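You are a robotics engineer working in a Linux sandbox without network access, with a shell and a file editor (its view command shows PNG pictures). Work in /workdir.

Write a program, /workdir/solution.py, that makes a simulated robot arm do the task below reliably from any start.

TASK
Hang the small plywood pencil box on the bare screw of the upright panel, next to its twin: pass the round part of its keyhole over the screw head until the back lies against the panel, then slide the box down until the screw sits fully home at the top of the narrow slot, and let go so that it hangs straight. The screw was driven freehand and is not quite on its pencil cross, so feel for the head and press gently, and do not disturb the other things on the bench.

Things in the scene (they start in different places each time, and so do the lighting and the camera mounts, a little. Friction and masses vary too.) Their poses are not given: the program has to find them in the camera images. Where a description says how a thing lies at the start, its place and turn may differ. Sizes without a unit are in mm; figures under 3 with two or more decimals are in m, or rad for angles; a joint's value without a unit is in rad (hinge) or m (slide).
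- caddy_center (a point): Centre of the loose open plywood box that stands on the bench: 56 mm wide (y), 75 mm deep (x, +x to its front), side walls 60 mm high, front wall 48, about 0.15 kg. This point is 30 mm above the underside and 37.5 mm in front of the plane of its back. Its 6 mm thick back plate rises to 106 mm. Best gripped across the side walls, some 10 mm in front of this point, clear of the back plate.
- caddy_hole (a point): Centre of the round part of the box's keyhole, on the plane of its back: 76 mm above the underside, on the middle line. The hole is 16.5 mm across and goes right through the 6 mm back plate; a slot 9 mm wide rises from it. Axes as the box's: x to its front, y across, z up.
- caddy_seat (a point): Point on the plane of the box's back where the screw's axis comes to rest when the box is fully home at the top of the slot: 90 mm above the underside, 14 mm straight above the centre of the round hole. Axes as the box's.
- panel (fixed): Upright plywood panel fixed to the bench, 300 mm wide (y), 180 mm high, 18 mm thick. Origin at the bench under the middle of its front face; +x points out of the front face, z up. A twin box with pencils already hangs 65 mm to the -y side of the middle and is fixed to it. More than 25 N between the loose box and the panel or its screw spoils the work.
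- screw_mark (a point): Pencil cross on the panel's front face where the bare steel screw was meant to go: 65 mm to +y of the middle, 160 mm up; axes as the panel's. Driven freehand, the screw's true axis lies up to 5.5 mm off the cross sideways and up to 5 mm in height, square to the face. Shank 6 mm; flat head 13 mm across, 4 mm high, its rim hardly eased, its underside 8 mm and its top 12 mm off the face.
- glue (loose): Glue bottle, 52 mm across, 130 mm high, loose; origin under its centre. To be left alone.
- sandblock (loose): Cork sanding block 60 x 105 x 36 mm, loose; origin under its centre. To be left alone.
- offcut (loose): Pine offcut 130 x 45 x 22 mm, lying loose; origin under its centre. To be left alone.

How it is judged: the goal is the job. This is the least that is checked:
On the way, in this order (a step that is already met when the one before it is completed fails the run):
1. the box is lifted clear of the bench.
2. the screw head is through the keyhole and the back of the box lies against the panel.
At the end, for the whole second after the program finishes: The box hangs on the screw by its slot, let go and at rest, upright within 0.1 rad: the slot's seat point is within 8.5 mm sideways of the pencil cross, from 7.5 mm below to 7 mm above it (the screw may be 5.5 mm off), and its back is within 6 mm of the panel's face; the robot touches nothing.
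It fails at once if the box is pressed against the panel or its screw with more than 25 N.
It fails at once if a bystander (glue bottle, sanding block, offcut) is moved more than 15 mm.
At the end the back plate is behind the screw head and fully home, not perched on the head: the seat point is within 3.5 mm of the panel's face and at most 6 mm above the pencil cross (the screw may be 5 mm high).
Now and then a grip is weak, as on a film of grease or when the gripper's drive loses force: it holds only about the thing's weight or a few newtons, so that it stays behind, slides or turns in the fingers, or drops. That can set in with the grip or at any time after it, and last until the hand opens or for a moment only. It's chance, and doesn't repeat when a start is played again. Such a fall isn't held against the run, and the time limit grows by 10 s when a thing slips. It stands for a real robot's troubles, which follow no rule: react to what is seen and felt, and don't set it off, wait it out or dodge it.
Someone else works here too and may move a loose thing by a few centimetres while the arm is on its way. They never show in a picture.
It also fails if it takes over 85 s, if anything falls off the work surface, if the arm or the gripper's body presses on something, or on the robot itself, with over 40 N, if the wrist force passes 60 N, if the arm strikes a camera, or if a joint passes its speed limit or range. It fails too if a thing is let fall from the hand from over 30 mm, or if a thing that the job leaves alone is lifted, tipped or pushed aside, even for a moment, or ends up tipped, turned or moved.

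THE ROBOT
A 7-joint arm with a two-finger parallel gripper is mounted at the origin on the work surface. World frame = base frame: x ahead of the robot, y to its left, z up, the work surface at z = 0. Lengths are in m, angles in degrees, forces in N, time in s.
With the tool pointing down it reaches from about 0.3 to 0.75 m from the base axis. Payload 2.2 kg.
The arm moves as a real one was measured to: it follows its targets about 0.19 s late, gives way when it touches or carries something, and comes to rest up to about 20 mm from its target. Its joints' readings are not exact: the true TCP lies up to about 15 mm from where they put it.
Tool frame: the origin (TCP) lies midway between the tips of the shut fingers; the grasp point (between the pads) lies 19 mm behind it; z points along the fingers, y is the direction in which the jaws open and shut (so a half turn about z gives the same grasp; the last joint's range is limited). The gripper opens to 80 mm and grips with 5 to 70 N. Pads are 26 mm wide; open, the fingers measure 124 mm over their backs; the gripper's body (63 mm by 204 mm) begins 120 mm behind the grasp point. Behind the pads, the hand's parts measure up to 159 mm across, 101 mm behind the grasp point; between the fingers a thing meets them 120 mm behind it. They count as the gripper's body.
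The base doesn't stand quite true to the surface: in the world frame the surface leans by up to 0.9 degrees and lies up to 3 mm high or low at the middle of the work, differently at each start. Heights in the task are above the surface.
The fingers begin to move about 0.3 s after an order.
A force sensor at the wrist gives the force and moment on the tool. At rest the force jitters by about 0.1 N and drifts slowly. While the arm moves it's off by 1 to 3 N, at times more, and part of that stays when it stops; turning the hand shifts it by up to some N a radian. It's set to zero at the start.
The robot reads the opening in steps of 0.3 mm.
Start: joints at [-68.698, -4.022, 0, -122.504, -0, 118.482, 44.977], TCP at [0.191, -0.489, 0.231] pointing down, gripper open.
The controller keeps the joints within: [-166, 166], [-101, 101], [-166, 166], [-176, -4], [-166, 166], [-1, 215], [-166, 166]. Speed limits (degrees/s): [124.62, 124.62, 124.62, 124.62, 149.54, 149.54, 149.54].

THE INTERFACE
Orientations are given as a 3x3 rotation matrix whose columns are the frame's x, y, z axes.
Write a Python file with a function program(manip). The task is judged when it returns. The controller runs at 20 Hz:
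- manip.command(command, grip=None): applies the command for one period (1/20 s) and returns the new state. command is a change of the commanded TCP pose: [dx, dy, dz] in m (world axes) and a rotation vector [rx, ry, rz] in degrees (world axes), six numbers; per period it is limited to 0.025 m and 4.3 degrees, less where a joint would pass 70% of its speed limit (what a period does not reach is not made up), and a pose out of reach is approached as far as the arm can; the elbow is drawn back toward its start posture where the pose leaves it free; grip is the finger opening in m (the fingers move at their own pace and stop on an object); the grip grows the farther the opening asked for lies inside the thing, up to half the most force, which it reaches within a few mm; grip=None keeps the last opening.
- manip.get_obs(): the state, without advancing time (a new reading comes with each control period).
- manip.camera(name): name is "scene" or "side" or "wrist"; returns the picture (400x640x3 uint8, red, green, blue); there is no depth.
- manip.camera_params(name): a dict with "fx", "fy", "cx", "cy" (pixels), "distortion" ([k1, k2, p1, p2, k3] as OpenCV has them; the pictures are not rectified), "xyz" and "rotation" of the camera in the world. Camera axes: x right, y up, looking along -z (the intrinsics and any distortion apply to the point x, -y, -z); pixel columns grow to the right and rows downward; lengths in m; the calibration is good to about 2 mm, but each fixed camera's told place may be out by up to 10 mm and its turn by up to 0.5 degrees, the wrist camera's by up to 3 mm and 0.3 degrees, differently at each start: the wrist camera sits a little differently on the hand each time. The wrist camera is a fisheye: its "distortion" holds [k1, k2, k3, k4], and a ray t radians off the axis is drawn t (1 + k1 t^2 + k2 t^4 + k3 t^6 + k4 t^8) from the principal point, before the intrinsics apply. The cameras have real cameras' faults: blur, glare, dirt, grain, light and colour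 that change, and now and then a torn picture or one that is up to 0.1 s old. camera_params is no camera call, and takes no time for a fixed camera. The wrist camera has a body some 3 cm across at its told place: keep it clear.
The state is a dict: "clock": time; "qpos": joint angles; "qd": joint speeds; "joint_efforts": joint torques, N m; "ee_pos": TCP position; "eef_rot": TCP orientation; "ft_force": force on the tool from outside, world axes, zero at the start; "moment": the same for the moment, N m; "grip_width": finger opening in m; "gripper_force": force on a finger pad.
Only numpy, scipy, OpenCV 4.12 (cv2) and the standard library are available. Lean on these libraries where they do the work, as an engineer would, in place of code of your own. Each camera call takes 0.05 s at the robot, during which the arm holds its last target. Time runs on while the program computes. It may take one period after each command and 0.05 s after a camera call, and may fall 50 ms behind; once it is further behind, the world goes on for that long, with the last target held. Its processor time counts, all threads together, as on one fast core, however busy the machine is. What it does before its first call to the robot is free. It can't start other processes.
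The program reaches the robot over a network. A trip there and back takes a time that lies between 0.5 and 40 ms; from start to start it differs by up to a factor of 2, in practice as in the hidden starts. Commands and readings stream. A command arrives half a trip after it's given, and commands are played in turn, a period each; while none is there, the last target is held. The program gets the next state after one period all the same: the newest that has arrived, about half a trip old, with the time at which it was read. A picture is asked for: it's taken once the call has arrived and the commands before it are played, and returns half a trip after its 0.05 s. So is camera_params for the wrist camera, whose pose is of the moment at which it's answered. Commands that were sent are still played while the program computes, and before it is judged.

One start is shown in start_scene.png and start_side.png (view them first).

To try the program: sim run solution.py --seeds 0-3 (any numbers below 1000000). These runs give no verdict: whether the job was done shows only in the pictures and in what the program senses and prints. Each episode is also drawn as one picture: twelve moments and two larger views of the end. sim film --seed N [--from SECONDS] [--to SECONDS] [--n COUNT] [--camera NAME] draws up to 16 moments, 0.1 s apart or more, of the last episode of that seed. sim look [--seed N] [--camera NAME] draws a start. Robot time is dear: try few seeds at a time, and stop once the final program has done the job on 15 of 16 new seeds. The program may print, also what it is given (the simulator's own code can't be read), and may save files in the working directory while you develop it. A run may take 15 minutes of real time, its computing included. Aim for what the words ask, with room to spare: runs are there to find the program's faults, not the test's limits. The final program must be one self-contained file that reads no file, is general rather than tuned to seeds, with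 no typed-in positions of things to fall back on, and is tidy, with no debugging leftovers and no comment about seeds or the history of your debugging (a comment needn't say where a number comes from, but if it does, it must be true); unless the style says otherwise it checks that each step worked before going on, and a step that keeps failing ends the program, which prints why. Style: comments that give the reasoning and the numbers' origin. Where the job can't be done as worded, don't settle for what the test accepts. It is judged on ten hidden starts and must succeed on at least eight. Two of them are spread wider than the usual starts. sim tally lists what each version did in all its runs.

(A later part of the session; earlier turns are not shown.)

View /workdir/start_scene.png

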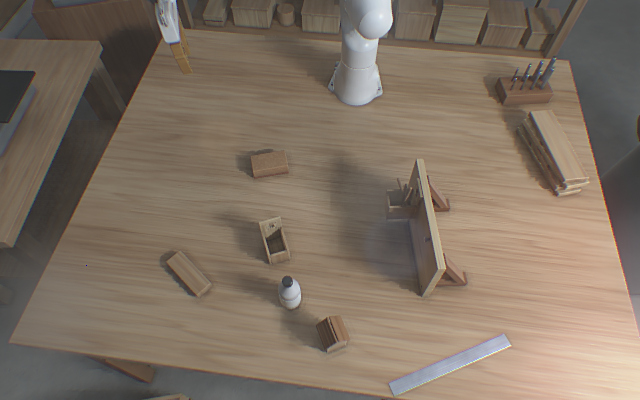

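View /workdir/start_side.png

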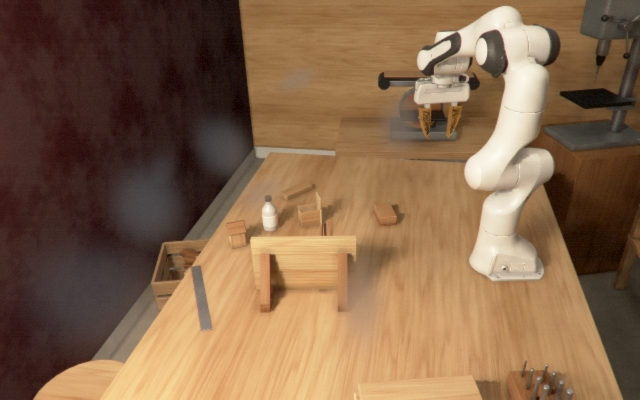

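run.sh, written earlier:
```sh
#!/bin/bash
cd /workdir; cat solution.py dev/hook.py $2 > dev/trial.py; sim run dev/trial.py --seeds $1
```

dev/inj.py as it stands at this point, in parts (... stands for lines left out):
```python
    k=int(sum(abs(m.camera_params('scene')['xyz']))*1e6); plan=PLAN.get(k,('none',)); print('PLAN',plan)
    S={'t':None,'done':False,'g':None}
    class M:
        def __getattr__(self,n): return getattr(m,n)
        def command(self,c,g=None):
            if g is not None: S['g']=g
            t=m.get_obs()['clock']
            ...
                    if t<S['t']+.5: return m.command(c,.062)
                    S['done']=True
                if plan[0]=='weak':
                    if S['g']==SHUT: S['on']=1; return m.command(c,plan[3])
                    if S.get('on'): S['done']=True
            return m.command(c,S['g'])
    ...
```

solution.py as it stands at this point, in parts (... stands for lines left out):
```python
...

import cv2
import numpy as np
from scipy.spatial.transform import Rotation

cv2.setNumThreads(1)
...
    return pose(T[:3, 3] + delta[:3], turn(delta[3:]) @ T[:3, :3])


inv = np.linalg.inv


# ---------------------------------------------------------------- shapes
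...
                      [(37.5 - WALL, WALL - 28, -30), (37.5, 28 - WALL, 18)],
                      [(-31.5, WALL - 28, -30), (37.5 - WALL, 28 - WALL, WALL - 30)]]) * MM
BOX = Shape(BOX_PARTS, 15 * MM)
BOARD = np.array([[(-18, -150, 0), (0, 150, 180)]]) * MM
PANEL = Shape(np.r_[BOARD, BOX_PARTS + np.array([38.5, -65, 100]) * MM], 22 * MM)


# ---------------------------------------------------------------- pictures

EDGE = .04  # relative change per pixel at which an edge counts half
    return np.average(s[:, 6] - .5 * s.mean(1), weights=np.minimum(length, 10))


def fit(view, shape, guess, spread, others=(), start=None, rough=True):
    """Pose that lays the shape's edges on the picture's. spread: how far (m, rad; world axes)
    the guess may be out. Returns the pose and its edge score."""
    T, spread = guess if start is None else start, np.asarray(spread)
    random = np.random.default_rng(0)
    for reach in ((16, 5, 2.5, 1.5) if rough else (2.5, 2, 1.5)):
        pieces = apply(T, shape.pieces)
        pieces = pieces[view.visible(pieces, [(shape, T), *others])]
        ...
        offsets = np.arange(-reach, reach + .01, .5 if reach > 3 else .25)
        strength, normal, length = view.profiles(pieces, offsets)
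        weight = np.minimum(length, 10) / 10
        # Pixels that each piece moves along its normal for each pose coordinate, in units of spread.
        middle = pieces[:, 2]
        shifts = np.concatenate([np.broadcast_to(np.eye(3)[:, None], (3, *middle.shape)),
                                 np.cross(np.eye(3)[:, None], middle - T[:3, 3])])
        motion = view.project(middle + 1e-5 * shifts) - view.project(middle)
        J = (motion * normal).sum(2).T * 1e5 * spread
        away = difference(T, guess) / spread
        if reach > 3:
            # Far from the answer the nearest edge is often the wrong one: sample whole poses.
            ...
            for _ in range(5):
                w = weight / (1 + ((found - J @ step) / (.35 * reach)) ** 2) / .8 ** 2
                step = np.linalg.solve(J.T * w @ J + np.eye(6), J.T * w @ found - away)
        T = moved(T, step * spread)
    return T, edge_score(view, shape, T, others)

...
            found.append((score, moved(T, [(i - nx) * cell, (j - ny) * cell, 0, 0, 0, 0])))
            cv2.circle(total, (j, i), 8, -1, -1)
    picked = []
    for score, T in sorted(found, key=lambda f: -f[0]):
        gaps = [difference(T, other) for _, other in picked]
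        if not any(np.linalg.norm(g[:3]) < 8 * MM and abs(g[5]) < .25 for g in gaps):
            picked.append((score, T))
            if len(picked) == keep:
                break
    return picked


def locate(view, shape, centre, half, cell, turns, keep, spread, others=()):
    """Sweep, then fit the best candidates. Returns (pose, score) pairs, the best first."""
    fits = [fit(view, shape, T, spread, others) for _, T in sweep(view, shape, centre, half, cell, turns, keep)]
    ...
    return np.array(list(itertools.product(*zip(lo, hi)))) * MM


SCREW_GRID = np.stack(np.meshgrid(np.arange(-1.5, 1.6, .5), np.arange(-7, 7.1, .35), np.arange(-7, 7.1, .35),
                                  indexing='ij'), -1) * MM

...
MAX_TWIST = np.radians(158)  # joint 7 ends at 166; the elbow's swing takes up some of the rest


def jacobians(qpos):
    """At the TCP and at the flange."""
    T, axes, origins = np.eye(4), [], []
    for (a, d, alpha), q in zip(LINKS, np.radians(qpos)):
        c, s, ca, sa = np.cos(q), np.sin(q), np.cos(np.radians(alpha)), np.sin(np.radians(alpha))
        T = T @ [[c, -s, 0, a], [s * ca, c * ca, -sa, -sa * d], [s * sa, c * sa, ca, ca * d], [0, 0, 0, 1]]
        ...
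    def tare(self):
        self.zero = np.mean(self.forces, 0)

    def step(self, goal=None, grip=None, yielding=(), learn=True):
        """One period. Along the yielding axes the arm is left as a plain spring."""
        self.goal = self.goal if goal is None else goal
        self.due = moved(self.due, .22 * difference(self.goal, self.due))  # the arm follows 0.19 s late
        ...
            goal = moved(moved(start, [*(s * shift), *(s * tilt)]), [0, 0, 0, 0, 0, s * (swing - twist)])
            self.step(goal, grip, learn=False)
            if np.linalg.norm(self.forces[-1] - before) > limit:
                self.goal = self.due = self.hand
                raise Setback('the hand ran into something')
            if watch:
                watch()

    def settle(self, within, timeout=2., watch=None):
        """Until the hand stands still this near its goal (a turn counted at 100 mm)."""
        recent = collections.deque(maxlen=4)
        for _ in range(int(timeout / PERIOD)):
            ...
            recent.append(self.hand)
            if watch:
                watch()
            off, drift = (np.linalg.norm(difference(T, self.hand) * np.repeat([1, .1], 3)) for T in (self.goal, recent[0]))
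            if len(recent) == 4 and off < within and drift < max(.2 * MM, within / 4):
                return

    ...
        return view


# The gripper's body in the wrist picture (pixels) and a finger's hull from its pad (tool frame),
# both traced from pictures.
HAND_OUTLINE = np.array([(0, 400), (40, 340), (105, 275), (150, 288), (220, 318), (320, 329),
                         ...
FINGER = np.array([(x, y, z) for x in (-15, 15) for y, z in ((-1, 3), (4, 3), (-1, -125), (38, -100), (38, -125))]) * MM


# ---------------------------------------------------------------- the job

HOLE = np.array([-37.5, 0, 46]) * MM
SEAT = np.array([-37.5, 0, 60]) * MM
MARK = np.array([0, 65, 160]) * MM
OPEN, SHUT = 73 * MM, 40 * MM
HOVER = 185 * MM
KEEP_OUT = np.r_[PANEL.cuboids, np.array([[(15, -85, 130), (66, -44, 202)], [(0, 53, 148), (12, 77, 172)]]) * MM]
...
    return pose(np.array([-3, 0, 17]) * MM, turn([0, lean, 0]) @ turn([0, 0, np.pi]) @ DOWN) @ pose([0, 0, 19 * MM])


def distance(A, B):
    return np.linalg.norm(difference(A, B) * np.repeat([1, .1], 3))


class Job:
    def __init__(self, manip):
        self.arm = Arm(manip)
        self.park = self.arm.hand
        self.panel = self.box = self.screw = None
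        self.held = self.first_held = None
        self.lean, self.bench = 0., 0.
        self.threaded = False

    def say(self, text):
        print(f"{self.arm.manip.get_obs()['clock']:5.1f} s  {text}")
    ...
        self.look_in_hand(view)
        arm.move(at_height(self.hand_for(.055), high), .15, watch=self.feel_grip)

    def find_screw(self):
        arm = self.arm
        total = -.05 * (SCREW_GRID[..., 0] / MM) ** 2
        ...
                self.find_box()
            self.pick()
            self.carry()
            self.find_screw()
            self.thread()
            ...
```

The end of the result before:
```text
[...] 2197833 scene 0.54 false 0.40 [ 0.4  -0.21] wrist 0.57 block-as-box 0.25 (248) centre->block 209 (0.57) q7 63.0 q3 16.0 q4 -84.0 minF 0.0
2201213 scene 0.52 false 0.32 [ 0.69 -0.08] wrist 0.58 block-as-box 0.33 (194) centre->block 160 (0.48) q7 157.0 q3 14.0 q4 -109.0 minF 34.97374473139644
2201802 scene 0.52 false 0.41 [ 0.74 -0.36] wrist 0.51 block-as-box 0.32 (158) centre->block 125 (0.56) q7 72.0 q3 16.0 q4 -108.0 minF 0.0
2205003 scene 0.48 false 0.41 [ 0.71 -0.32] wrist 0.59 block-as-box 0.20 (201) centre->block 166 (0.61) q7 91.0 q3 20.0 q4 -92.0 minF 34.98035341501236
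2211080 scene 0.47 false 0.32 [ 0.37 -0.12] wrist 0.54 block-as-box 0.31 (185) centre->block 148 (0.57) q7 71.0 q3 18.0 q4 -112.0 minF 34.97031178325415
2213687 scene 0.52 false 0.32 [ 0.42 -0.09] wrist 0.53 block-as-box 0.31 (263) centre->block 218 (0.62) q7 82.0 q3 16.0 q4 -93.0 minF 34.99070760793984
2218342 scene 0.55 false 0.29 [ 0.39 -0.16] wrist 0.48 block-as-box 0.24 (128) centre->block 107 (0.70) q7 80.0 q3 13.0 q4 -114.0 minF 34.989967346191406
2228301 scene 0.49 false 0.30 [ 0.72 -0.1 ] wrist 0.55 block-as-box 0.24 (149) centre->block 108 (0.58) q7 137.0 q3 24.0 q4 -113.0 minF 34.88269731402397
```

```bash
cd /workdir; python3 - <<'E'
s=open('solution.py').read()
s=s.replace(".712 ** 2",".70 ** 2")
s=s[:s.index("# ---------------------------------------------------------------- the job")]
s+='''# ---------------------------------------------------------------- the job

OPEN = 73 * MM  # 8 mm clear of each side wall; no wider, as the glue bottle may stand close by
SHUT = 40 * MM  # far enough inside the box's 56 mm for the full grip force
HOVER = 185 * MM  # fingertip height for travel: a held box's underside is then 27 mm above the bottle
# What the hand must stay out of, in the panel's frame: the panel and the twin, the twin's
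# pencils (triangulated from pictures) and wherever the screw may be.
KEEP_OUT = np.r_[PANEL.cuboids, np.array([[(15, -85, 130), (66, -44, 202)], [(0, 53, 148), (12, 77, 172)]]) * MM]
# Outline of the hand in the tool frame: body, finger mounts, fingers, camera.
HAND_POINTS = np.array([*itertools.product((-32, 0, 32), np.linspace(-102, 102, 13), (-139, -170)),
                        *itertools.product((-25, 25), np.linspace(-80, 80, 9), (-120,)),
                        *itertools.product((-15, 15), (-60, 60), (-70,)),
                        *itertools.product((-13, 13), (-42, 42), (0,)),
                        *itertools.product((56, 96), (-4, 36), (-165,))]) * MM
# The box fallen on a side, its front or its back: its turn and the height of its centre.
LYING = [(turn(np.pi / 2 * np.array(axis)), height * MM)
         for axis, height in (((1, 0, 0), 28), ((-1, 0, 0), 28), ((0, 1, 0), 37.5), ((0, -1, 0), 37.5))]
# Edge scores. In trial pictures a right match scored 0.38 to 0.65, the sanding block taken
# for the box up to 0.36, and empty fingers under 0.1.
SURE, LIKELY, POSSIBLE = .42, .33, .28


def grip_pose(lean):
    """The tool in the box's frame, leaning towards the box's front.

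    The pads hold the side walls 47 mm up and almost over the centre of mass (32 mm from the back,
    by the boards' volumes), so a weak grip has little cause to turn. The camera is on the side of
    the back plate: from there it sees screw and keyhole at once, and joint 7 is mid-range at the panel."""
    return pose(np.array([-3, 0, 17]) * MM, turn([0, lean, 0]) @ turn([0, 0, np.pi]) @ DOWN) @ pose([0, 0, 19 * MM])


def backed_off(hand, length):
    return hand @ pose([0, 0, -length])


class Job:
    def __init__(self, manip):
        self.arm = Arm(manip)
        self.park = self.arm.hand
        self.panel = self.box = None  # world poses, as last seen
        self.bench = 0.  # height of the bench by the arm's own readings
        self.screw = MARK  # foot of the screw in the panel's frame
        self.held = self.first_held = None  # the box in the tool frame: now, and when gripped
        self.lean = 0.
        self.threaded = False  # the head is through the keyhole, so it is safe to let go
        self.hanging = False  # the box was last seen on the screw, out of the hand

    def say(self, text):
        print(f"{self.arm.manip.get_obs()['clock']:5.1f} s  {text}")

    def along_panel(self, T, shift):
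        return moved(T, [*(self.panel[:3, :3] @ shift), 0, 0, 0])

    def on_panel(self, T, point=(0, 0, 0)):
        """A point of the frame T, in the panel's frame."""
        return apply(inv(self.panel) @ T, point)

    def stand_off(self, T, gap):
        """The pose, moved out if it is nearer than this to the panel's front."""
        x, y, _ = self.on_panel(T)
        return self.along_panel(T, [max(0, gap - x) if x > -.05 and abs(y) < .25 else 0, 0, 0])

    def hole_offset(self):
        """From the foot of the screw to the held box's hole, in the panel's axes."""
        return self.on_panel(self.arm.hand @ self.held, HOLE) - self.screw

    def hand_for(self, gap, tip=np.radians(-.5)):
        """Hand pose that puts the hole this far in front of the panel, in line with the screw.
        By default the top leads a little: it is nearer the hole than the foot is, so if it
        touches first the plate still gets under the head."""
        return self.panel @ pose(self.screw + [gap, 0, 0], turn([0, tip, 0])) @ pose(-HOLE) @ inv(self.held)

    # ------------------------------------------------------------ finding things

    def survey(self):
        """Search the arm's whole reach in the scene picture for the panel, then for the box.
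        Returns the places where the box may be, the likeliest first."""
        view = self.arm.scene_view()
        panel, score = locate(view, PANEL, pose([.52, 0, 0]), (.28, .42), 4 * MM, 3, 4, spread(5, 5, .6, 2))[0]
        if score < LIKELY:
            raise Setback('the panel is not to be seen')
        if self.panel is None:
            self.panel = panel
        # The twin looks just like the box, and the panel's braces are full of edges.
        view.cover(apply(panel, TWIN_OUTLINE))
        view.cover(apply(panel, corners((-110, -160, 0), (0, 160, 180))))
        places = []
        for box, s in locate(view, BOX, pose([.52, 0, .03]), (.28, .48), 3 * MM, 10, 12, spread(2, 2, .5, 4)):
            if np.hypot(*box[:2, 3]) < .8 and all(np.linalg.norm(box[:3, 3] - p[:3, 3]) > .06 for p in places):
                places.append(box)
                self.say(f'DBG scene panel {self.panel[:3,3].round(3)} {np.degrees(yaw_of(self.panel)):.0f} {score:.2f} box {box[:3,3].round(3)} {np.degrees(yaw_of(box)):.0f} {s:.2f}')
        return places

    def hover_over(self, box, height):
        hand = at_height(upright(box[:3, 3], yaw_of(box)) @ grip_pose(0), self.bench + height)
        self.arm.move(reachable(self.stand_off(hand, .13)), .3, OPEN)
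        self.arm.settle(6 * MM, 1)

    def match_box(self, view, near, within, rest=(None, .03)):
        """Best pose and score for the box resting on the bench this way, at any turn."""
        view.cover(apply(self.panel, TWIN_OUTLINE))
        centre = pose([*near[:2, 3], self.bench + rest[1]], rest[0])
        found = locate(view, BOX, centre, (within, within), 2 * MM, 8, 5, spread(4, 10, 1.5, 4), [(PANEL, self.panel)])
        self.say(f'DBG box {[(T[:3,3].round(3), round(np.degrees(yaw_of(T))), round(s,2)) for T,s in found[:3]]}')
        return found[0]

    def seek_box(self):
        """From afar the offcut can pass for the box, so the wrist camera has the last word.
        80 mm covers both cameras' errors and someone moving the box meanwhile."""
        arm = self.arm
        if distance(arm.goal, self.park) > .02:
            arm.move(reachable(at_height(arm.goal, self.park[2, 3])), .15)
            arm.move(self.park, .3)
        best = None, 0
        for place in self.survey()[:3]:
            self.hover_over(place, HOVER)
            best = max(best, self.match_box(arm.wrist_view(), place, .08), key=lambda match: match[1])
            if best[1] > SURE:
                break
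        if best[1] < LIKELY:
            raise Setback('the box is not to be found')
        self.box = best[0]

    def track_box(self):
        view = self.arm.wrist_view()
        box, score = fit(view, BOX, self.box, spread(4, 4, 1, 2), [(PANEL, self.panel)])
        self.say(f'DBG track {(difference(box,self.box)*1e3).round(1)} {score:.2f}')
        if (score < SURE or distance(box, self.box) > 12 * MM) and not self.hanging:
            box, score = max((box, score), self.match_box(view, self.box, .08), key=lambda match: match[1])
        if score < LIKELY:
            raise Setback('the box is not under the hand')
        self.box = box

    def find_panel(self, view, others=()):
        """The scene camera and the arm's readings can disagree by 3 cm, too much for a plain fit."""
        centre = upright([*self.panel[:2, 3], self.bench], yaw_of(self.panel))
        panel, score = locate(view, PANEL, centre, (.045, .045), 2 * MM, 1.5, 3, spread(3, 6, 1, 1), others, swing=3)[0]
        self.say(f'DBG panel {(difference(panel,self.panel)*1e3).round(1)} {score:.2f}')
        if score < LIKELY:
            raise Setback('the panel is not where it was seen')
        self.panel = panel

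    def track_panel(self, view, box):
        panel, score = fit(view, PANEL, self.panel, spread(2.5, 2.5, .5, .5), [(BOX, box)])
        self.say(f'DBG panel {(difference(panel,self.panel)*1e3).round(1)} {score:.2f}')
        if score < POSSIBLE:
            raise Setback('the panel is lost from sight')
        self.panel = panel

    # ------------------------------------------------------------ watching the grip

    def holding(self):
        return self.held is not None and self.arm.state['grip_width'] > 50 * MM

    def feel_grip(self):
        if not self.holding():
            raise Setback('the box has left the fingers')

    def check_grip(self, view, strict=True):
        """Measure the box in the hand. Small shifts are allowed for; a grip that is going is given up."""
        self.feel_grip()
        first = self.first_held is None
        box, score = fit(view, BOX, view.hand @ self.held, spread(3, 3, 2, 3) if first else spread(2, 2, 2, 1.5),
                         [(PANEL, self.panel)])
        self.say(f"DBG in hand {(difference(inv(view.hand) @ box, self.held)*1e3).round(1)} {score:.2f} {self.arm.state['gripper_force']:.1f}")
        if score < POSSIBLE:
            raise Setback('the box is not where it was gripped')
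        self.held = inv(view.hand) @ box
        if first:
            self.first_held = self.held
        if distance(self.held, self.first_held) > (6 if strict else 14) * MM:
            raise Setback('the box has slipped in the fingers')
        if strict and self.arm.state['gripper_force'] < 12:  # a sound grip reads 35 N
            raise Setback('the grip has lost its force')

    def look(self, strict=True):
        """Panel and held box from one picture, so that the arm's and the camera's errors cancel."""
        view = self.arm.wrist_view()
        self.track_panel(view, view.hand @ self.held)
        self.check_grip(view, strict)
        self.say(f'DBG hole off {(self.hole_offset()*1e3).round(1)} F {(self.arm.force @ self.panel[:3,:3]).round(1)}')
        return view

    # ------------------------------------------------------------ picking up

    def grasp(self):
        """Hand pose on the box, leaning no more than it must to keep 12 mm from the panel and the twin."""
        options = []
        for lean in np.radians([0, 15, 30, 45]):
            hand = reachable(self.box @ grip_pose(lean))
            points = self.on_panel(hand, HAND_POINTS)[:, None]
            room = np.maximum(KEEP_OUT[:, 0] - points, points - KEEP_OUT[:, 1]).max(2).min()
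            options.append((min(room, 12 * MM), lean, hand))
        room, self.lean, hand = max(options, key=lambda option: option[0])
        if room < 0:
            raise Impasse('there is no room for the hand between the box and the panel')
        return hand

    def take_hold(self):
        arm = self.arm
        for _ in range(4):
            grasp = self.grasp()
            above = reachable(backed_off(grasp, .095))  # fingertips 17 mm over the back plate
            if distance(at_height(above, arm.goal[2, 3]), arm.goal) > .04:
                high = max(arm.goal[2, 3], above[2, 3], self.bench + HOVER)
                arm.move(reachable(at_height(arm.goal, high)))
                arm.move(reachable(at_height(above, high)))
            arm.move(above, .15, OPEN)
            arm.settle(3 * MM, 1)
            self.track_box()
            if distance(self.grasp(), grasp) < 10 * MM:
                break
        else:
            raise Setback('the box does not stay where it was seen')
        grasp = self.grasp()
        arm.move(backed_off(grasp, .05), .12, limit=6)
        arm.move(grasp, .08, limit=6)
        arm.settle(1.5 * MM, 1)
        self.track_box()
        if distance(self.grasp(), grasp) > 10 * MM:
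            raise Setback('the box has moved')
        if not self.hanging:
            self.bench = self.box[2, 3] - .03
        skew = difference(grasp, self.box @ grip_pose(self.lean))[5]
        width = arm.fingers(SHUT)
        self.say(f"DBG grip {width:.4f} {arm.state['gripper_force']:.1f} skew {np.degrees(skew):.1f} lean {np.degrees(self.lean):.0f}")
        self.held, self.first_held = inv(grip_pose(self.lean)), None
        self.threaded = self.hanging
        if width > 55.5 * MM and abs(skew) > np.radians(3) and not self.hanging:
            # A square grip reads 54.3 mm. For some turns of the box joint 7 runs out short of
            # square: then the box is turned on the bench to where it can be gripped properly.
            arm.move(moved(arm.goal, [0, 0, 0, 0, 0, skew + np.sign(skew) * np.radians(12)]))
            raise Setback('the box stood at a turn that the wrist cannot reach')
        self.check_grip(arm.wrist_view(1))

    def lift(self):
        """Only 25 mm at first: a grip that is weak from the start shows here, where a fall is harmless."""
        arm = self.arm
        arm.move(moved(arm.goal, [0, 0, .025, 0, 0, 0]), .08, watch=self.feel_grip)
        arm.settle(5 * MM, .4)
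        self.check_grip(arm.wrist_view())
        self.say('the box is lifted')

    # ------------------------------------------------------------ hanging

    def carry(self):
        """Over the bystanders to the front of the panel."""
        arm, high = self.arm, self.bench + HOVER
        clear = self.stand_off(arm.goal, .11)  # from the panel's foot, straight up leads into the screw
        if distance(clear, arm.goal) > 5 * MM:
            arm.move(clear, .1, watch=self.feel_grip)
        arm.move(reachable(at_height(arm.goal, high)), .2, watch=self.feel_grip)
        arm.move(reachable(at_height(self.hand_for(.115), high)), .22, watch=self.feel_grip)
        arm.settle(5 * MM, 1, self.feel_grip)
        view = arm.wrist_view()
        self.find_panel(view, [(BOX, view.hand @ self.held)])
        self.check_grip(view)
        arm.move(at_height(self.hand_for(.045), high), .15, watch=self.feel_grip)

    def aim(self):
        """Find the screw and line the hole up with it, 6 mm short of the head. A slanting view
        gives the screw's height; one from above tells that apart from an error in depth."""
        arm = self.arm
        evidence = -.05 * (SCREW_GRID[..., 0] / MM) ** 2
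        for gap, tip in ((.058, max(0, np.radians(30) - self.lean)), (.045, 0)):
            arm.move(self.hand_for(gap, tip), .12, watch=self.feel_grip)
            arm.settle(3 * MM, 1.2, self.feel_grip)
            view = self.look()
            evidence = evidence + screw_evidence(view, self.panel, [(BOX, view.hand @ self.held)])
            self.screw = MARK + SCREW_GRID[np.unravel_index(evidence.argmax(), evidence.shape)] * [0, 1, 1]
            self.say(f'DBG screw {(SCREW_GRID[np.unravel_index(evidence.argmax(), evidence.shape)]*1e3).round(1)} {evidence.max():.2f}')
        arm.move(self.hand_for(.021), .12, watch=self.feel_grip)
        arm.settle(1 * MM, 1.2, self.feel_grip)
        self.look()
        arm.move(self.hand_for(.018), .05)
        arm.settle(.4 * MM, 1.5, self.feel_grip)
        arm.tare()

    def press(self, push, down=None, shift=(0, 0), give=(0, 0)):
        """One period of pressing the box towards the panel, and downwards, with these forces (N).
        shift moves it across and up the panel; give lets it yield those ways. Speeds are in mm/s."""
        arm, axes = self.arm, self.panel[:3, :3].T
        self.feel_grip()
        force = axes @ arm.force
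        if np.linalg.norm(force) > 14:  # well short of the 25 N that spoil the work
            arm.relax()
            raise Setback('the box is jammed')
        speed = np.array([-np.clip(6 * (push - force[0]), -25, 10), *np.clip(1.5 * force[1:] * give, -3, 3)])
        if down is not None:
            speed[2] = -np.clip(6 * (down - force[2]), -20, 12)
        arm.step(self.along_panel(arm.goal, speed * MM * PERIOD + [0, *shift]),
                 yielding=axes[:1] if down is None else axes[::2])
        return force, self.hole_offset()

    def thread(self):
        """Press with 3 N until the back lies on the panel. If the box stops on the head instead,
        slide it over the head in a spiral whose turns are closer than the hole's 3.5 mm of play."""
        angle, last, firm, off = 0., np.zeros(2), 0, self.hole_offset()
        for k in range(int(16 / PERIOD)):
            radius = 2.3 * MM * angle / (2 * np.pi)
            point = radius * np.array([.7 * np.sin(angle), -np.cos(angle)])  # height is the less sure
            inside = off[0] < 8.5 * MM  # pressed on the head's top, 12 mm out, this reads 10 to 11
            force, off = self.press(6 if inside and firm > 10 else 3, shift=point - last, give=(inside, inside))
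            last = point
            if k % 8 == 0 and (angle > 0 or force[0] > 1): self.say(f'DBG   press {force.round(1)} {(off*1e3).round(1)} {angle:.1f}')
            firm = firm + 1 if force[0] > 2 else 0
            if (off[0] < 2.5 * MM and firm > 4) or off[0] < -5 * MM:  # there, or sliding in the fingers
                break
            if not inside and firm > 2:
                if not angle:  # the miss may come from a slip since the last look
                    self.look()
                    last = last + (self.hole_offset() - off)[1:]
                angle += 5 * MM * PERIOD / max(radius, 1 * MM)
        else:
            raise Setback('the keyhole did not find the screw head')
        self.look(strict=False)
        off = self.hole_offset()
        if off[0] > 4 * MM:
            raise Setback('the box does not lie against the panel')
        self.threaded = True
        self.say('the head is through the keyhole' + (', found by feel' if angle else ''))
        if angle:
            self.screw = self.screw + off * [0, 1, 1]

    def seat(self):
        """Slide down the 14 mm of slot, keeping against the panel, until the screw carries 4 N."""
        for _ in range(3):
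            firm = 0
            for _ in range(int(5 / PERIOD)):
                force, off = self.press(2.5, 5, give=(1, 0))
                firm = firm + 1 if force[2] > 4 else 0
                if firm > 4 or off[2] < -21 * MM:
                    break
            self.say(f'DBG   slide {force.round(1)} {(off*1e3).round(1)}')
            if off[2] < -9 * MM:
                break
            for _ in range(25):  # caught on the head's rim: unload it and press the plate home
                self.press(7, -1, give=(1, 0))
        else:
            raise Setback('the box does not slide down the slot')
        for _ in range(14):  # let the screw take just the weight, so nothing springs when the hand opens
            self.press(1, 1.5, give=(1, 0))

    # ------------------------------------------------------------ letting go

    def set_down(self):
        """Stand the held box on the bench: in the free space before the screw, or else where it stood."""
        arm = self.arm
        held = self.held if self.first_held is None else self.first_held
        hand = self.box @ inv(held)
        if arm.goal[2, 3] - hand[2, 3] < .04 and self.box[2, 3] < self.bench + .05:
            hand = at_height(arm.goal, hand[2, 3])
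        else:
            if self.on_panel(arm.hand)[0] < .2:
                hand = self.panel @ pose([.08, MARK[1] + .025, .03]) @ inv(held)
                arm.relax()
                arm.move(self.stand_off(arm.goal, .075), .06, watch=self.feel_grip)
            arm.move(at_height(hand, arm.goal[2, 3]), .2, watch=self.feel_grip)
            arm.move(moved(hand, [0, 0, .035, 0, 0, 0]), .15, watch=self.feel_grip)
        # A slipped box hangs lower than thought, so the last stretch is slow and ends on contact.
        with contextlib.suppress(Setback):
            arm.move(moved(hand, [0, 0, -.006, 0, 0, 0]), .03, limit=6)
        for _ in range(8):
            arm.step(learn=False)

    def inspect(self):
        """Step back from the screw and see whether the box hangs on it. True if it is fully home."""
        arm = self.arm
        home = pose(self.screw + [1.5 * MM, 0, 0] - SEAT)
        perched = moved(home, [.012, 0, .010, 0, .1, 0])
        guesses = home, perched, inv(self.panel) @ self.box
        arm.move(self.along_panel(arm.goal, [.02, 0, .05]), .08)
        arm.move(self.panel @ pose(MARK + [.11, 0, 0], grip_pose(0)[:3, :3]), .1)
        arm.settle(4 * MM, .6)
        view = arm.wrist_view()
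        self.track_panel(view, self.panel @ home)
        box, score = max((fit(view, BOX, self.panel @ guess, spread(2, 3, 2, 2), [(PANEL, self.panel)])
                          for guess in guesses), key=lambda match: match[1])
        off = self.on_panel(box, SEAT) - self.screw
        tilt = np.linalg.norm(difference(inv(self.panel) @ box, home)[3:5])
        self.hanging = score > LIKELY and np.linalg.norm(off) < .025
        self.say(f'DBG final {(off*1e3).round(1)} {tilt:.3f} {score:.2f}')
        if not self.hanging:
            self.say('the box is not on the screw')
            return False
        self.box = box
        self.say(f'seat {off[0] / MM:.1f} mm off the panel, {off[2] / MM:+.1f} mm above the screw, tilt {tilt:.3f} rad')
        # Under the head the plate has 2 mm of play; perched on it, it is at least 10 mm high.
        return off[0] < 4.5 * MM and abs(off[2]) < 6 * MM and tilt < .08

    def let_go(self):
        """Free the hand where the box is borne, which also ends a weak grip, and see where the box
        is now. True if it hangs fully home."""
        arm, borne = self.arm, self.held is None
        if self.holding() and not self.threaded:
            try:
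                self.set_down()
                borne = True
            except Setback as why:
                self.say(str(why))
        if self.held is not None:
            self.box = arm.hand @ self.held
        at_screw = self.box is not None and np.linalg.norm(self.on_panel(self.box, HOLE) - self.screw) < .04
        if self.holding() and not (borne or at_screw):
            raise Impasse('the box cannot be set down')
        if self.box is None:
            return False
        arm.fingers(78 * MM if at_screw else OPEN, self.panel[:3, :3].T[::2])
        self.held, self.threaded, self.hanging = None, False, False
        arm.relax()
        if at_screw and self.inspect():
            return True
        if not self.hanging:
            self.find_again(at_screw or not borne)
        return False

    def find_again(self, fallen):
        arm, last, self.box = self.arm, self.box, None
        arm.move(reachable(at_height(arm.goal, self.bench + HOVER + .03)), .15)  # above the pencils too
        self.hover_over(last, HOVER + .03)
        view = arm.wrist_view()
        if self.on_panel(last)[0] < .2:
            self.find_panel(view)
        box, score = self.match_box(view, last, .16 if fallen else .08)
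        if fallen and score < SURE + .08:
            if max(self.match_box(view, last, .16, rest)[1] for rest in LYING) > max(score + .05, SURE):
                raise Impasse('the box has fallen over')
        if score > LIKELY:
            self.box = box

    # ------------------------------------------------------------ the whole

    def attempt(self):
        if self.box is None:
            self.seek_box()
        self.take_hold()
        if self.hanging:  # on the screw but not home: back to where the hole is centred
            self.arm.move(self.hand_for(max(self.hole_offset()[0], 1.5 * MM)), .02)
        else:
            self.lift()
            self.carry()
            self.aim()
        self.thread()
        self.seat()

    def run(self):
        for _ in range(5):
            for step in (self.attempt, self.let_go):
                try:
                    if step():
                        return
                except Setback as why:
                    self.say(str(why))
        raise Impasse('five attempts have failed')


def program(manip):
    job = Job(manip)
    try:
        job.run()
        job.say('done: the box hangs on the screw')
    except Impasse as why:
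        job.say(f'stopped: {why}')
'''
def rep(a,b):
    global s
    assert s.count(a)==1,(a,s.count(a)); s=s.replace(a,b)
rep(s[s.index("def locate("):s.index("SCREW_GRID = ")],'''def locate(view, shape, centre, half, cell, every, keep, leeway, others=(), swing=180):
    """Sweep, turning the shape in steps of every degrees up to swing either way, then fit the
    keep best candidates. Returns (pose, score) pairs, the best first."""
    turns = np.radians(np.arange(-swing, min(swing + every / 2, 180), every))
    fits = [fit(view, shape, T, leeway, others) for T in sweep(view, shape, centre, half, cell, turns, keep)]
    return sorted(fits, key=lambda match: -match[1])


# Offsets of the screw from the pencil cross that are tried: a little in depth, for the error of
# the panel's fit, and across and up somewhat more than the task allows.
''')
rep('''    for score, T in sorted(found, key=lambda f: -f[0]):
        gaps = [difference(T, other) for _, other in picked]''','''    for _, T in sorted(found, key=lambda f: -f[0]):
        gaps = [difference(T, other) for other in picked]''')
rep("picked.append((score, T))","picked.append(T)")
rep('''inv = np.linalg.inv
''','''def distance(A, B):
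    """How far two poses are apart, a turn counted by the way it makes at 100 mm."""
    return np.linalg.norm(difference(A, B) * np.repeat([1, .1], 3))


def spread(shift, height, tilt, yaw):
    """How far a pose may be out, from mm and degrees to the form of difference()."""
    return np.array([shift * MM, shift * MM, height * MM, *np.radians([tilt, tilt, yaw])])


def corners(lo, hi):
    return np.array(list(itertools.product(*zip(lo, hi)))) * MM
''')
rep("from scipy.spatial","from numpy.linalg import inv\nfrom scipy.spatial")
rep("WALL = 6\n","# The box about its centre, to the task's sizes: back plate, side walls, front wall, floor.\nWALL = 6  # given for the back plate; the other boards match it in the pictures\n")
rep("BOARD = np","HOLE = np.array([-37.5, 0, 46]) * MM\nSEAT = np.array([-37.5, 0, 60]) * MM\n# The panel with the twin, which in the pictures hangs 1 mm off the face with its seat at the cross's height.\nBOARD = np")
rep(", 22 * MM)\n",", 22 * MM)\nTWIN_OUTLINE = corners((0, -100, 65), (85, -30, 200))\nMARK = np.array([0, 65, 160]) * MM\n")
rep('''def fit(view, shape, guess, spread, others=(), start=None, rough=True):
    """Pose that lays the shape's edges on the picture's. spread: how far (m, rad; world axes)
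    the guess may be out. Returns the pose and its edge score."""
    T, spread = guess if start is None else start, np.asarray(spread)
    random = np.random.default_rng(0)
    for reach in ((16, 5, 2.5, 1.5) if rough else (2.5, 2, 1.5)):''','''def fit(view, shape, guess, leeway, others=()):
    """Pose that lays the shape's edges on the picture's, and its edge score. leeway: how far the
    guess may be out (see spread). others: (shape, pose) pairs that may hide part of it."""
    T, random = guess, np.random.default_rng(0)
    for reach in (16, 5, 2.5, 1.5):  # pixels''')
rep("in units of spread.","in units of leeway.")
rep("* 1e5 * spread","* 1e5 * leeway");rep("guess) / spread","guess) / leeway");rep("step * spread","step * leeway")
rep('''        else:
            peak = np''','''        else:
            # Near it, robust least squares on each piece's nearest edge, held lightly to the guess.
            peak = np''')
rep('''                self.goal = self.due = self.hand
                raise''','''                self.relax()
                raise''')
rep('''    def step(self, goal=None, grip=None, yielding=(), learn=True):
        """One period. Along the yielding axes the arm is left as a plain spring."""''','''    def relax(self):
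        """Stop pressing: the goal is where the hand is."""
        self.goal = self.due = self.hand

    def step(self, goal=None, grip=None, yielding=(), learn=True):
        """One period. Along the yielding axes the arm is left as a plain spring. With learn, the
        error that remains is summed into a trim, which takes up sag and payload."""''')
rep('''            off, drift = (np.linalg.norm(difference(T, self.hand) * np.repeat([1, .1], 3)) for T in (self.goal, recent[0]))
''','''            off, drift = distance(self.goal, self.hand), distance(recent[0], self.hand)
''')
rep("this near its goal (a turn counted at 100 mm).","this near its goal.")
blk=s[s.index("# The gripper's body in the wrist picture"):s.index("# ---------------------------------------------------------------- the job")]
s=s.replace(blk,""); rep("\n\ndef jacobians(","".join([blk.rstrip("\n"),"\n\n\ndef jacobians("]))
s='''"""Hang the pencil box on the screw by its keyhole.

Everything is wood on wood, so things are found by their shape: edge models built from the task's
sizes are matched to the pictures. The scene camera gives rough places and the wrist camera exact
ones. At the panel it sees the held box and the screw in one picture, which brings the hole within
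about a millimetre of the head whatever the arm's own errors; the rest is done by feel with a few
newtons. Each step is checked. After a setback the hand lets go where the box is borne, looks for
it again and starts over.
"""
'''+s
open('solution.py','w').write(s)
s=open('dev/inj.py').read().replace('find_screw','aim')
s=s.replace("def __getattr__(self,n): return getattr(m,n)","""def __getattr__(self,n): return getattr(m,n)
        def get_obs(self): return spoof(m.get_obs())""").replace("return m.command(c,plan[3])","return spoof(m.command(c,plan[3]))").replace("    class M:","""    def spoof(o):
        return dict(o,gripper_force=35.,grip_width=min(o['grip_width'],.0545)) if plan[0]=='weak' and S.get('on') and not S['done'] and o['grip_width']<.058 else o
    class M:""").replace("if S['g']==SHUT: S['on']=1;","if S['g']==SHUT and m.get_obs()['gripper_force']==0 and S.get('on') and t>S['on']+2: return m.command(c,SHUT)\n                    if S['g']==SHUT: S.setdefault('on',t);")
open('dev/inj.py','w').write(s)
E
echo "{2183530:('drop','carry',1.9),2180441:('drop','aim',1.6),2197833:('drop','thread',.2),2201802:('weak','thread',0,.05615),2177432:('weak','carry',.5,.0562),2123560:('perch',)}" > dev/plan.txt
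(time dev/run.sh 10-15 dev/inj.py) > log2.txt 2>&1; grep -v "DBG panel\|DBG track\|DBG hole\|drawn\|DBG scene\|DBG screw" log2.txt | cut -c1-190
```

```text
seed 10: ran (19.55 s, 1.72 s of it while the program computed)
  peaks (forces smoothed over 0.04 s; joint_speed as a share of its limit): {'wrist_N': 2.53, 'joint_speed': 0.44}
  printed:
    PLAN ('drop', 'carry', 1.9)
    key 2183530
      5.6 s  DBG box [(array([ 0.501, -0.168,  0.033]), -51, 0.58), (array([ 0.502, -0.169,  0.035]), 128, 0.32), (array([ 0.496, -0.152,  0.029]), -61, 0.31)]
     10.7 s  DBG grip 0.0543 35.0 skew 0.2 lean 0
     10.8 s  DBG in hand [ 2.4 -2.3 -0.9  6.3  1.3  7.4] 0.55 35.0
     12.0 s  DBG in hand [ 0.3 -0.  -0.3  3.1  2.5 -1.1] 0.58 35.0
     12.0 s  the box is lifted
    INJECT at 13.8583
     15.0 s  the box has left the fingers
     17.6 s  DBG box [(array([0.634, 0.012, 0.025]), -96, 0.4), (array([ 0.633, -0.003,  0.028]), 84, 0.29), (array([0.638, 0.031, 0.035]), -99, 0.25)]
     17.8 s  DBG box [(array([ 0.687, -0.005,  0.043]), -90, 0.43), (array([ 0.63 , -0.003,  0.028]), -97, 0.4), (array([ 0.618, -0.049,  0.032]), 175, 0.38)]
     17.9 s  DBG box [(array([ 0.63 , -0.003,  0.026]), -98, 0.41), (array([0.762, 0.021, 0.016]), -147, 0.37), (array([0.622, 0.011, 0.029]), 177, 0.37)]
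     18.1 s  DBG box [(array([0.596, 0.06 , 0.052]), -111, 0.52), (array([0.63 , 0.054, 0.05 ]), -113, 0.47), (array([0.674, 0.05 , 0.053]), -98, 0.46)]
     18.2 s  DBG box [(array([ 0.627, -0.037,  0.044]), -130, 0.52), (array([0.632, 0.01 , 0.051]), 95, 0.51), (array([ 0.63 , -0.001,  0.046]), -137, 0.5)]
     18.2 s  stopped: the box has fallen over
seed 11: ran (51.38 s, 1.74 s of it while the program computed)
  peaks (forces smoothed over 0.04 s; joint_speed as a share of its limit): {'wrist_N': 6.46, 'joint_speed': 0.54}
  printed:
    PLAN ('drop', 'aim', 1.6)
    key 2180441
      3.1 s  DBG box [(array([ 0.431, -0.208,  0.029]), 115, 0.56), (array([ 0.427, -0.197,  0.03 ]), -66, 0.39), (array([ 0.433, -0.211,  0.03 ]), -66, 0.37)]
      8.1 s  DBG grip 0.0543 35.0 skew 0.3 lean 0
      8.2 s  DBG in hand [-2.9  0.7 -0.4  1.7 -0.5  9. ] 0.57 35.0
      9.3 s  DBG in hand [ 0.1  0.  -0.  -2.4  1.4 -0.2] 0.61 35.0
      9.3 s  the box is lifted
     13.7 s  DBG in hand [ 0.6 -0.  -0.4  3.7  2.6 -5.6] 0.60 35.0
    INJECT at 16.1167
     17.0 s  DBG in hand [  2.   -1.8  -0.  -28.4 -14.3   1.7] 0.20 0.0
     17.0 s  the box is not where it was gripped
     17.1 s  the box has left the fingers
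     21.2 s  DBG box [(array([0.425, 0.198, 0.03 ]), -103, 0.49), (array([0.425, 0.197, 0.033]), 76, 0.41), (array([0.466, 0.255, 0.031]), -13, 0.32)]
     21.4 s  DBG box [(array([0.377, 0.211, 0.03 ]), 76, 0.4), (array([0.438, 0.201, 0.027]), -105, 0.39), (array([0.416, 0.2  , 0.025]), -106, 0.33)]
     21.5 s  DBG box [(array([0.376, 0.212, 0.026]), -105, 0.49), (array([0.499, 0.297, 0.028]), 76, 0.49), (array([0.469, 0.307, 0.024]), 76, 0.22)]
     21.6 s  DBG box [(array([0.436, 0.195, 0.036]), -118, 0.39), (array([0.445, 0.241, 0.034]), -147, 0.38), (array([0.417, 0.2  , 0.038]), -110, 0.33)]
     21.8 s  DBG box [(array([0.438, 0.255, 0.044]), -93, 0.43), (array([0.391, 0.273, 0.04 ]), -76, 0.37), (array([0.475, 0.25 , 0.038]), 90, 0.36)]
     30.2 s  DBG grip 0.0543 35.0 skew 0.4 lean 45
     30.2 s  DBG in hand [ 0.7  1.1  0.2 -8.  -6.9  2.9] 0.53 35.0
     31.4 s  DBG in hand [-0.  -0.  -0.   0.7 -1.7 -0.5] 0.56 35.0
     31.4 s  the box is lifted
     34.4 s  DBG in hand [ -0.1  -0.1   0.3 -13.    0.2   3.1] 0.58 35.0
     36.9 s  DBG in hand [-0.   0.1 -0.  -0.4  1.5  0.1] 0.60 35.0
     38.2 s  DBG in hand [-0.   0.1 -0.  -3.3 -1.2 -0.6] 0.58 35.0
     39.3 s  DBG in hand [-0.   0.2  0.  -1.1  0.9 -0.7] 0.59 35.0
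     42.7 s  DBG   press [ 2.8 -0.1 -1. ] [ 0.9  0.6 -0.7] 0.0
     42.8 s  DBG in hand [-0.2 -0.4  0.4  0.1  3.5 -2. ] 0.58 35.0
     42.8 s  the head is through the keyhole
     45.2 s  DBG   slide [ 2.5 -0.8  5.1] [  0.8  -0.2 -15.2]
     50.1 s  DBG final [2.9 0.4 2.5] 0.030 0.57
     50.1 s  seat 2.9 mm off the panel, +2.5 mm above the screw, tilt 0.030 rad
     50.1 s  done: the box hangs on the screw
seed 12: ran (59.51 s, 1.45 s of it while the program computed)
  peaks (forces smoothed over 0.04 s; joint_speed as a share of its limit): {'wrist_N': 5.29, 'joint_speed': 0.41}
  printed:
    PLAN ('drop', 'thread', 0.2)
    key 2197833
      4.6 s  DBG box [(array([ 0.639, -0.309,  0.041]), -100, 0.58), (array([ 0.641, -0.297,  0.04 ]), -101, 0.35), (array([ 0.631, -0.306,  0.025]), 170, 0.34)]
      9.8 s  DBG grip 0.0540 35.0 skew -0.3 lean 0
      9.9 s  DBG in hand [ 3.9 -0.6  0.4 11.5 -1.8 -6.1] 0.58 35.0
     11.1 s  DBG in hand [ 0.1 -0.  -0.   0.8  2.5 -0.4] 0.56 35.0
     11.1 s  the box is lifted
     14.8 s  DBG in hand [-0.2 -0.  -0.4  3.4 -3.4  2.7] 0.59 35.0
     17.6 s  DBG in hand [ 0.2 -0.1  0.1 -4.   1.8  1.7] 0.50 35.0
     19.6 s  DBG in hand [-0.   0.2 -0.5  0.7 -1.  -2.7] 0.57 35.0
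     21.3 s  DBG in hand [-0.1 -0.1  0.1  2.2 -2.5 -3.8] 0.57 35.0
    INJECT at 23.2833
     24.3 s  the box has left the fingers
     27.8 s  DBG final [11.4  5.6 20.8] 0.097 0.30
     27.8 s  the box is not on the screw
     29.7 s  DBG box [(array([0.615, 0.169, 0.042]), -78, 0.56), (array([0.615, 0.167, 0.044]), 101, 0.48), (array([0.615, 0.167, 0.045]), 102, 0.48)]
     37.4 s  DBG grip 0.0540 35.0 skew -0.2 lean 15
     37.4 s  DBG in hand [ 2.4 -0.6  1.9  9.8  2.8 -0.2] 0.62 35.0
     38.6 s  DBG in hand [ 0.1  0.  -0.2 -0.5  0.3 -0.4] 0.61 35.0
     38.6 s  the box is lifted
     41.7 s  DBG in hand [ 0.2 -0.  -0.2  1.4  0.2  1.6] 0.59 35.0
     44.3 s  DBG in hand [ 0.2  0.4 -0.3 -2.6  1.9 -6.2] 0.55 35.0
     46.1 s  DBG in hand [ -0.2   1.1   0.2 -30.6  -0.5  -5.1] 0.60 35.0
     47.3 s  DBG in hand [ -0.1  -0.    0.2 -11.8  -0.5  -2.8] 0.60 35.0
     51.2 s  DBG   press [ 1.2 -0.2 -0.1] [-0.   0.2 -0.2] 0.0
     51.6 s  DBG   press [2.5 0.1 0.2] [-0.3  0.2 -0.2] 0.0
     51.9 s  DBG in hand [-0.1 -1.4  0.1 42.3 10.6  9.8] 0.50 35.0
     51.9 s  the head is through the keyhole
     54.0 s  DBG   slide [ 3.6 -0.8  5.3] [ -0.    1.6 -14.5]
     58.1 s  DBG final [-1.6 -0.2 -1.5] 0.035 0.49
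     58.1 s  seat -1.6 mm off the panel, -1.5 mm above the screw, tilt 0.035 rad
     58.1 s  done: the box hangs on the screw
seed 13: ran (68.59 s, 1.65 s of it while the program computed)
  peaks (forces smoothed over 0.04 s; joint_speed as a share of its limit): {'wrist_N': 4.61, 'joint_speed': 0.42}; upsets: ['caddy was moved 32 mm at 2.5 s']
  printed:
    PLAN ('weak', 'thread', 0, 0.05615)
    key 2201802
      4.4 s  DBG box [(array([ 0.556, -0.215,  0.035]), -117, 0.54), (array([ 0.544, -0.24 ,  0.034]), -115, 0.3), (array([ 0.547, -0.232,  0.033]), 62, 0.28)]
      9.8 s  DBG grip 0.0540 35.0 skew -0.1 lean 0
      9.8 s  DBG in hand [ 1.4  1.4 -1.4 -1.5  6.  -2.2] 0.64 14.3
     11.0 s  DBG in hand [ 0.5 -0.3 -1.1 -9.8 35.1  5.8] 0.30 12.7
     11.0 s  the box is lifted
     11.4 s  the box has left the fingers
     14.5 s  DBG box [(array([ 0.559, -0.218,  0.036]), -117, 0.51), (array([ 0.553, -0.229,  0.035]), 63, 0.38), (array([ 0.562, -0.219,  0.039]), -125, 0.38)]
     19.7 s  DBG grip 0.0540 35.0 skew -0.4 lean 0
     19.8 s  DBG in hand [ 2.3  1.3 -1.  -1.2  4.8 -5.9] 0.63 35.0
     20.9 s  DBG in hand [ 0.1  0.  -0.2 -0.7 -0.5 -0. ] 0.64 35.0
     20.9 s  the box is lifted
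     24.0 s  DBG in hand [-0.1  0.1  0.2  1.2 -0.2  7.4] 0.57 35.0
     27.1 s  DBG in hand [ 0.1 -0.1 -0.4 -3.9 -0.2  3.7] 0.55 35.0
     29.1 s  DBG in hand [ 0.   0.1  0.4  1.1  0.1 -1.3] 0.58 35.0
     30.8 s  DBG in hand [-0.2  0.   0.4 -0.6 -1.2 -1.7] 0.50 35.0
    INJECT at 32.6833
     35.4 s  the box has left the fingers
     38.7 s  DBG final [17.4  0.3 13.7] 0.077 0.22
     38.7 s  the box is not on the screw
     40.5 s  DBG box [(array([0.486, 0.124, 0.038]), -84, 0.6), (array([0.486, 0.124, 0.038]), -85, 0.6), (array([0.486, 0.125, 0.04 ]), -86, 0.56)]
     46.8 s  DBG grip 0.0540 35.0 skew 0.2 lean 15
     46.8 s  DBG in hand [2.7 1.5 0.1 0.9 4.6 0.6] 0.69 35.0
     48.0 s  DBG in hand [ 0.1 -0.1 -0.2  1.3 -1.  -1.1] 0.68 35.0
     48.0 s  the box is lifted
     51.0 s  DBG in hand [-0.1  0.   0.4 -2.   0.5 -1.6] 0.65 35.0
     53.6 s  DBG in hand [ 0.1 -0.1 -0.6  0.5  0.1  0.1] 0.64 35.0
     55.2 s  DBG in hand [-0.3  0.1  0.4  0.1 -2.5 -0.9] 0.66 35.0
     56.5 s  DBG in hand [-0.3 -0.   0.3 -0.9 -2.7 -0.3] 0.65 35.0
     60.8 s  DBG   press [ 2.6 -0.4  0.2] [-0.5 -0.  -0.3] 0.0
     61.1 s  DBG in hand [-0.3 -0.   0.5  0.8 11.8 -0.4] 0.61 35.0
     61.1 s  the head is through the keyhole
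     63.1 s  DBG   slide [ 2.9 -1.4  5.4] [  0.3   0.5 -14. ]
     67.2 s  DBG final [ 2.2 -0.4 -0.2] 0.022 0.62
     67.2 s  seat 2.2 mm off the panel, -0.2 mm above the screw, tilt 0.022 rad
     67.2 s  done: the box hangs on the screw
seed 14: ran (82.4 s, 5.84 s of it while the program computed)
  peaks (forces smoothed over 0.04 s; joint_speed as a share of its limit): {'wrist_N': 2.74, 'joint_speed': 0.55}
  printed:
    PLAN ('weak', 'carry', 0.5, 0.0562)
    key 2177432
      3.9 s  DBG box [(array([ 0.663, -0.144,  0.04 ]), 154, 0.57), (array([ 0.661, -0.144,  0.035]), 155, 0.57), (array([ 0.651, -0.139,  0.037]), -24, 0.42)]
      8.9 s  DBG grip 0.0540 35.0 skew 0.1 lean 0
      9.0 s  DBG in hand [-3.   0.5  0.6  6.2  1.3  6.2] 0.54 35.0
     10.2 s  DBG in hand [-0.2  0.   0.3 -1.7 -2.1 -0.8] 0.56 35.0
     10.2 s  the box is lifted
    INJECT at 10.6583
     13.2 s  the box has left the fingers
     16.3 s  DBG box [(array([ 0.809, -0.027,  0.039]), 38, 0.24), (array([ 0.822, -0.047,  0.039]), -66, 0.21), (array([ 0.813, -0.022,  0.04 ]), -52, 0.2)]
     16.5 s  DBG box [(array([ 0.807, -0.016,  0.036]), -58, 0.27), (array([0.653, 0.213, 0.039]), -91, 0.26), (array([ 0.816, -0.026,  0.034]), 128, 0.24)]
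     16.6 s  DBG box [(array([ 0.805, -0.013,  0.039]), -52, 0.24), (array([ 0.811, -0.02 ,  0.034]), 127, 0.21), (array([0.65 , 0.213, 0.038]), -74, 0.21)]
     16.8 s  DBG box [(array([ 0.809, -0.005,  0.049]), 20, 0.26), (array([ 0.817, -0.007,  0.043]), 0, 0.25), (array([0.596, 0.2  , 0.047]), -102, 0.2)]
     16.9 s  DBG box [(array([ 0.813, -0.01 ,  0.049]), -2, 0.2), (array([ 0.804, -0.007,  0.049]), -171, 0.18), (array([ 0.806, -0.013,  0.044]), -113, 0.18)]
     24.3 s  DBG box [(array([ 0.744, -0.283,  0.044]), -163, 0.29), (array([ 0.726, -0.295,  0.041]), -165, 0.28), (array([ 0.746, -0.248,  0.034]), -115, 0.24)]
     28.6 s  DBG box [(array([ 0.722, -0.242,  0.049]), -75, 0.32), (array([ 0.732, -0.242,  0.04 ]), 15, 0.29), (array([ 0.761, -0.193,  0.043]), 12, 0.24)]
     34.5 s  DBG box [(array([ 0.351, -0.212,  0.038]), 104, 0.26), (array([ 0.36 , -0.187,  0.036]), 16, 0.23), (array([ 0.356, -0.19 ,  0.037]), 2, 0.21)]
     34.5 s  the box is not to be found
     40.8 s  DBG box [(array([ 0.737, -0.284,  0.043]), -165, 0.31), (array([ 0.725, -0.294,  0.048]), -166, 0.3), (array([ 0.726, -0.304,  0.036]), 103, 0.24)]
     45.1 s  DBG box [(array([ 0.723, -0.243,  0.047]), 105, 0.34), (array([ 0.723, -0.242,  0.048]), -76, 0.32), (array([ 0.732, -0.241,  0.039]), 15, 0.28)]
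     48.9 s  DBG box [(array([ 0.756, -0.216,  0.036]), -106, 0.3), (array([ 0.759, -0.206,  0.041]), 76, 0.25), (array([ 0.762, -0.185,  0.042]), -101, 0.23)]
     53.3 s  DBG box [(array([ 0.73 , -0.295,  0.034]), 105, 0.34), (array([ 0.729, -0.295,  0.027]), -76, 0.29), (array([ 0.728, -0.279,  0.045]), -77, 0.25)]
     56.3 s  DBG box [(array([ 0.72 , -0.242,  0.048]), 105, 0.32), (array([ 0.734, -0.29 ,  0.045]), 107, 0.3), (array([ 0.722, -0.248,  0.05 ]), -74, 0.27)]
     56.3 s  the box is not under the hand
     59.2 s  DBG box [(array([ 0.735, -0.295,  0.034]), -76, 0.35), (array([ 0.735, -0.294,  0.04 ]), 103, 0.34), (array([ 0.721, -0.239,  0.041]), 103, 0.32)]
     65.4 s  DBG box [(array([ 0.722, -0.248,  0.05 ]), 104, 0.3), (array([ 0.736, -0.243,  0.042]), 13, 0.21), (array([ 0.729, -0.275,  0.048]), -69, 0.2)]
     65.4 s  the box is not under the hand
     67.9 s  DBG box [(array([ 0.723, -0.261,  0.047]), 105, 0.3), (array([ 0.728, -0.286,  0.033]), -77, 0.29), (array([ 0.72 , -0.25 ,  0.048]), -75, 0.28)]
     76.0 s  DBG box [(array([ 0.752, -0.217,  0.043]), 75, 0.3), (array([ 0.759, -0.195,  0.043]), 69, 0.29), (array([ 0.753, -0.216,  0.037]), -104, 0.29)]
     78.6 s  DBG box [(array([ 0.361, -0.188,  0.041]), 103, 0.23), (array([ 0.357, -0.192,  0.042]), 13, 0.21), (array([ 0.364, -0.182,  0.037]), -78, 0.21)]
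     81.0 s  DBG box [(array([ 0.358, -0.167,  0.058]), 103, 0.24), (array([ 0.36 , -0.174,  0.056]), -77, 0.23), (array([ 0.354, -0.15 ,  0.055]), 102, 0.2)]
     81.0 s  the box is not to be found
     81.0 s  stopped: five attempts have failed
seed 15: ran (46.0 s, 1.02 s of it while the program computed)
  peaks (forces smoothed over 0.04 s; joint_speed as a share of its limit): {'wrist_N': 5.75, 'joint_speed': 0.47}
  printed:
    PLAN ('perch',)
    key 2123560
      3.4 s  DBG box [(array([ 0.579, -0.316,  0.034]), 114, 0.58), (array([ 0.576, -0.308,  0.032]), 114, 0.53), (array([ 0.576, -0.308,  0.035]), -67, 0.47)]
      8.4 s  DBG grip 0.0540 35.0 skew 0.0 lean 0
      8.4 s  DBG in hand [-2.1 -2.9  0.3 -2.1  3.9  3.9] 0.58 35.0
      9.6 s  DBG in hand [-0.1 -0.   0.1 -0.8 -0.5 -0.8] 0.60 35.0
      9.6 s  the box is lifted
     14.1 s  DBG in hand [ 0.1 -0.   0.4  0.3 -0.3 -4.5] 0.49 35.0
     16.9 s  DBG in hand [ 0.3  0.2 -0.6  2.5 -0.8 -4.9] 0.45 35.0
     18.9 s  DBG in hand [-0.1 -0.4  0.6 -1.4  4.8 -2.9] 0.58 35.0
     20.8 s  DBG in hand [-0.2  0.1  0.2 -1.6 -2.2  3. ] 0.60 35.0
     25.1 s  DBG   press [ 1.8 -0.2  0. ] [-0.6 -0.2 -0.7] 0.0
     25.5 s  DBG in hand [-0.3 -0.2  0.6  0.1  9.6 -5.1] 0.58 35.0
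     25.5 s  the head is through the keyhole
     31.0 s  DBG final [ 9.9 -1.   6.8] 0.095 0.59
     31.0 s  seat 9.9 mm off the panel, +6.8 mm above the screw, tilt 0.095 rad
     36.0 s  DBG grip 0.0543 34.9 skew 0.3 lean 0
     36.0 s  DBG in hand [  2.6  -3.4  -0.5  14.7   4.3 -12.7] 0.55 34.9
     38.1 s  DBG   press [ 2.2 -0.2 -0.1] [-0.5 -0.2 -0.7] 0.0
     38.4 s  DBG in hand [ 0.   0.2 -0.2 -6.2  7.2 -6.2] 0.51 34.9
     38.4 s  the head is through the keyhole
     40.5 s  DBG   slide [ 3.4 -1.5  5.6] [  0.5  -0.4 -17.5]
     44.6 s  DBG final [-0.8 -0.3 -0.8] 0.052 0.53
     44.6 s  seat -0.8 mm off the panel, -0.8 mm above the screw, tilt 0.052 rad
     44.6 s  done: the box hangs on the screw
6 run

real	5m12.093s
user	0m0.098s
sys	0m0.029s
```

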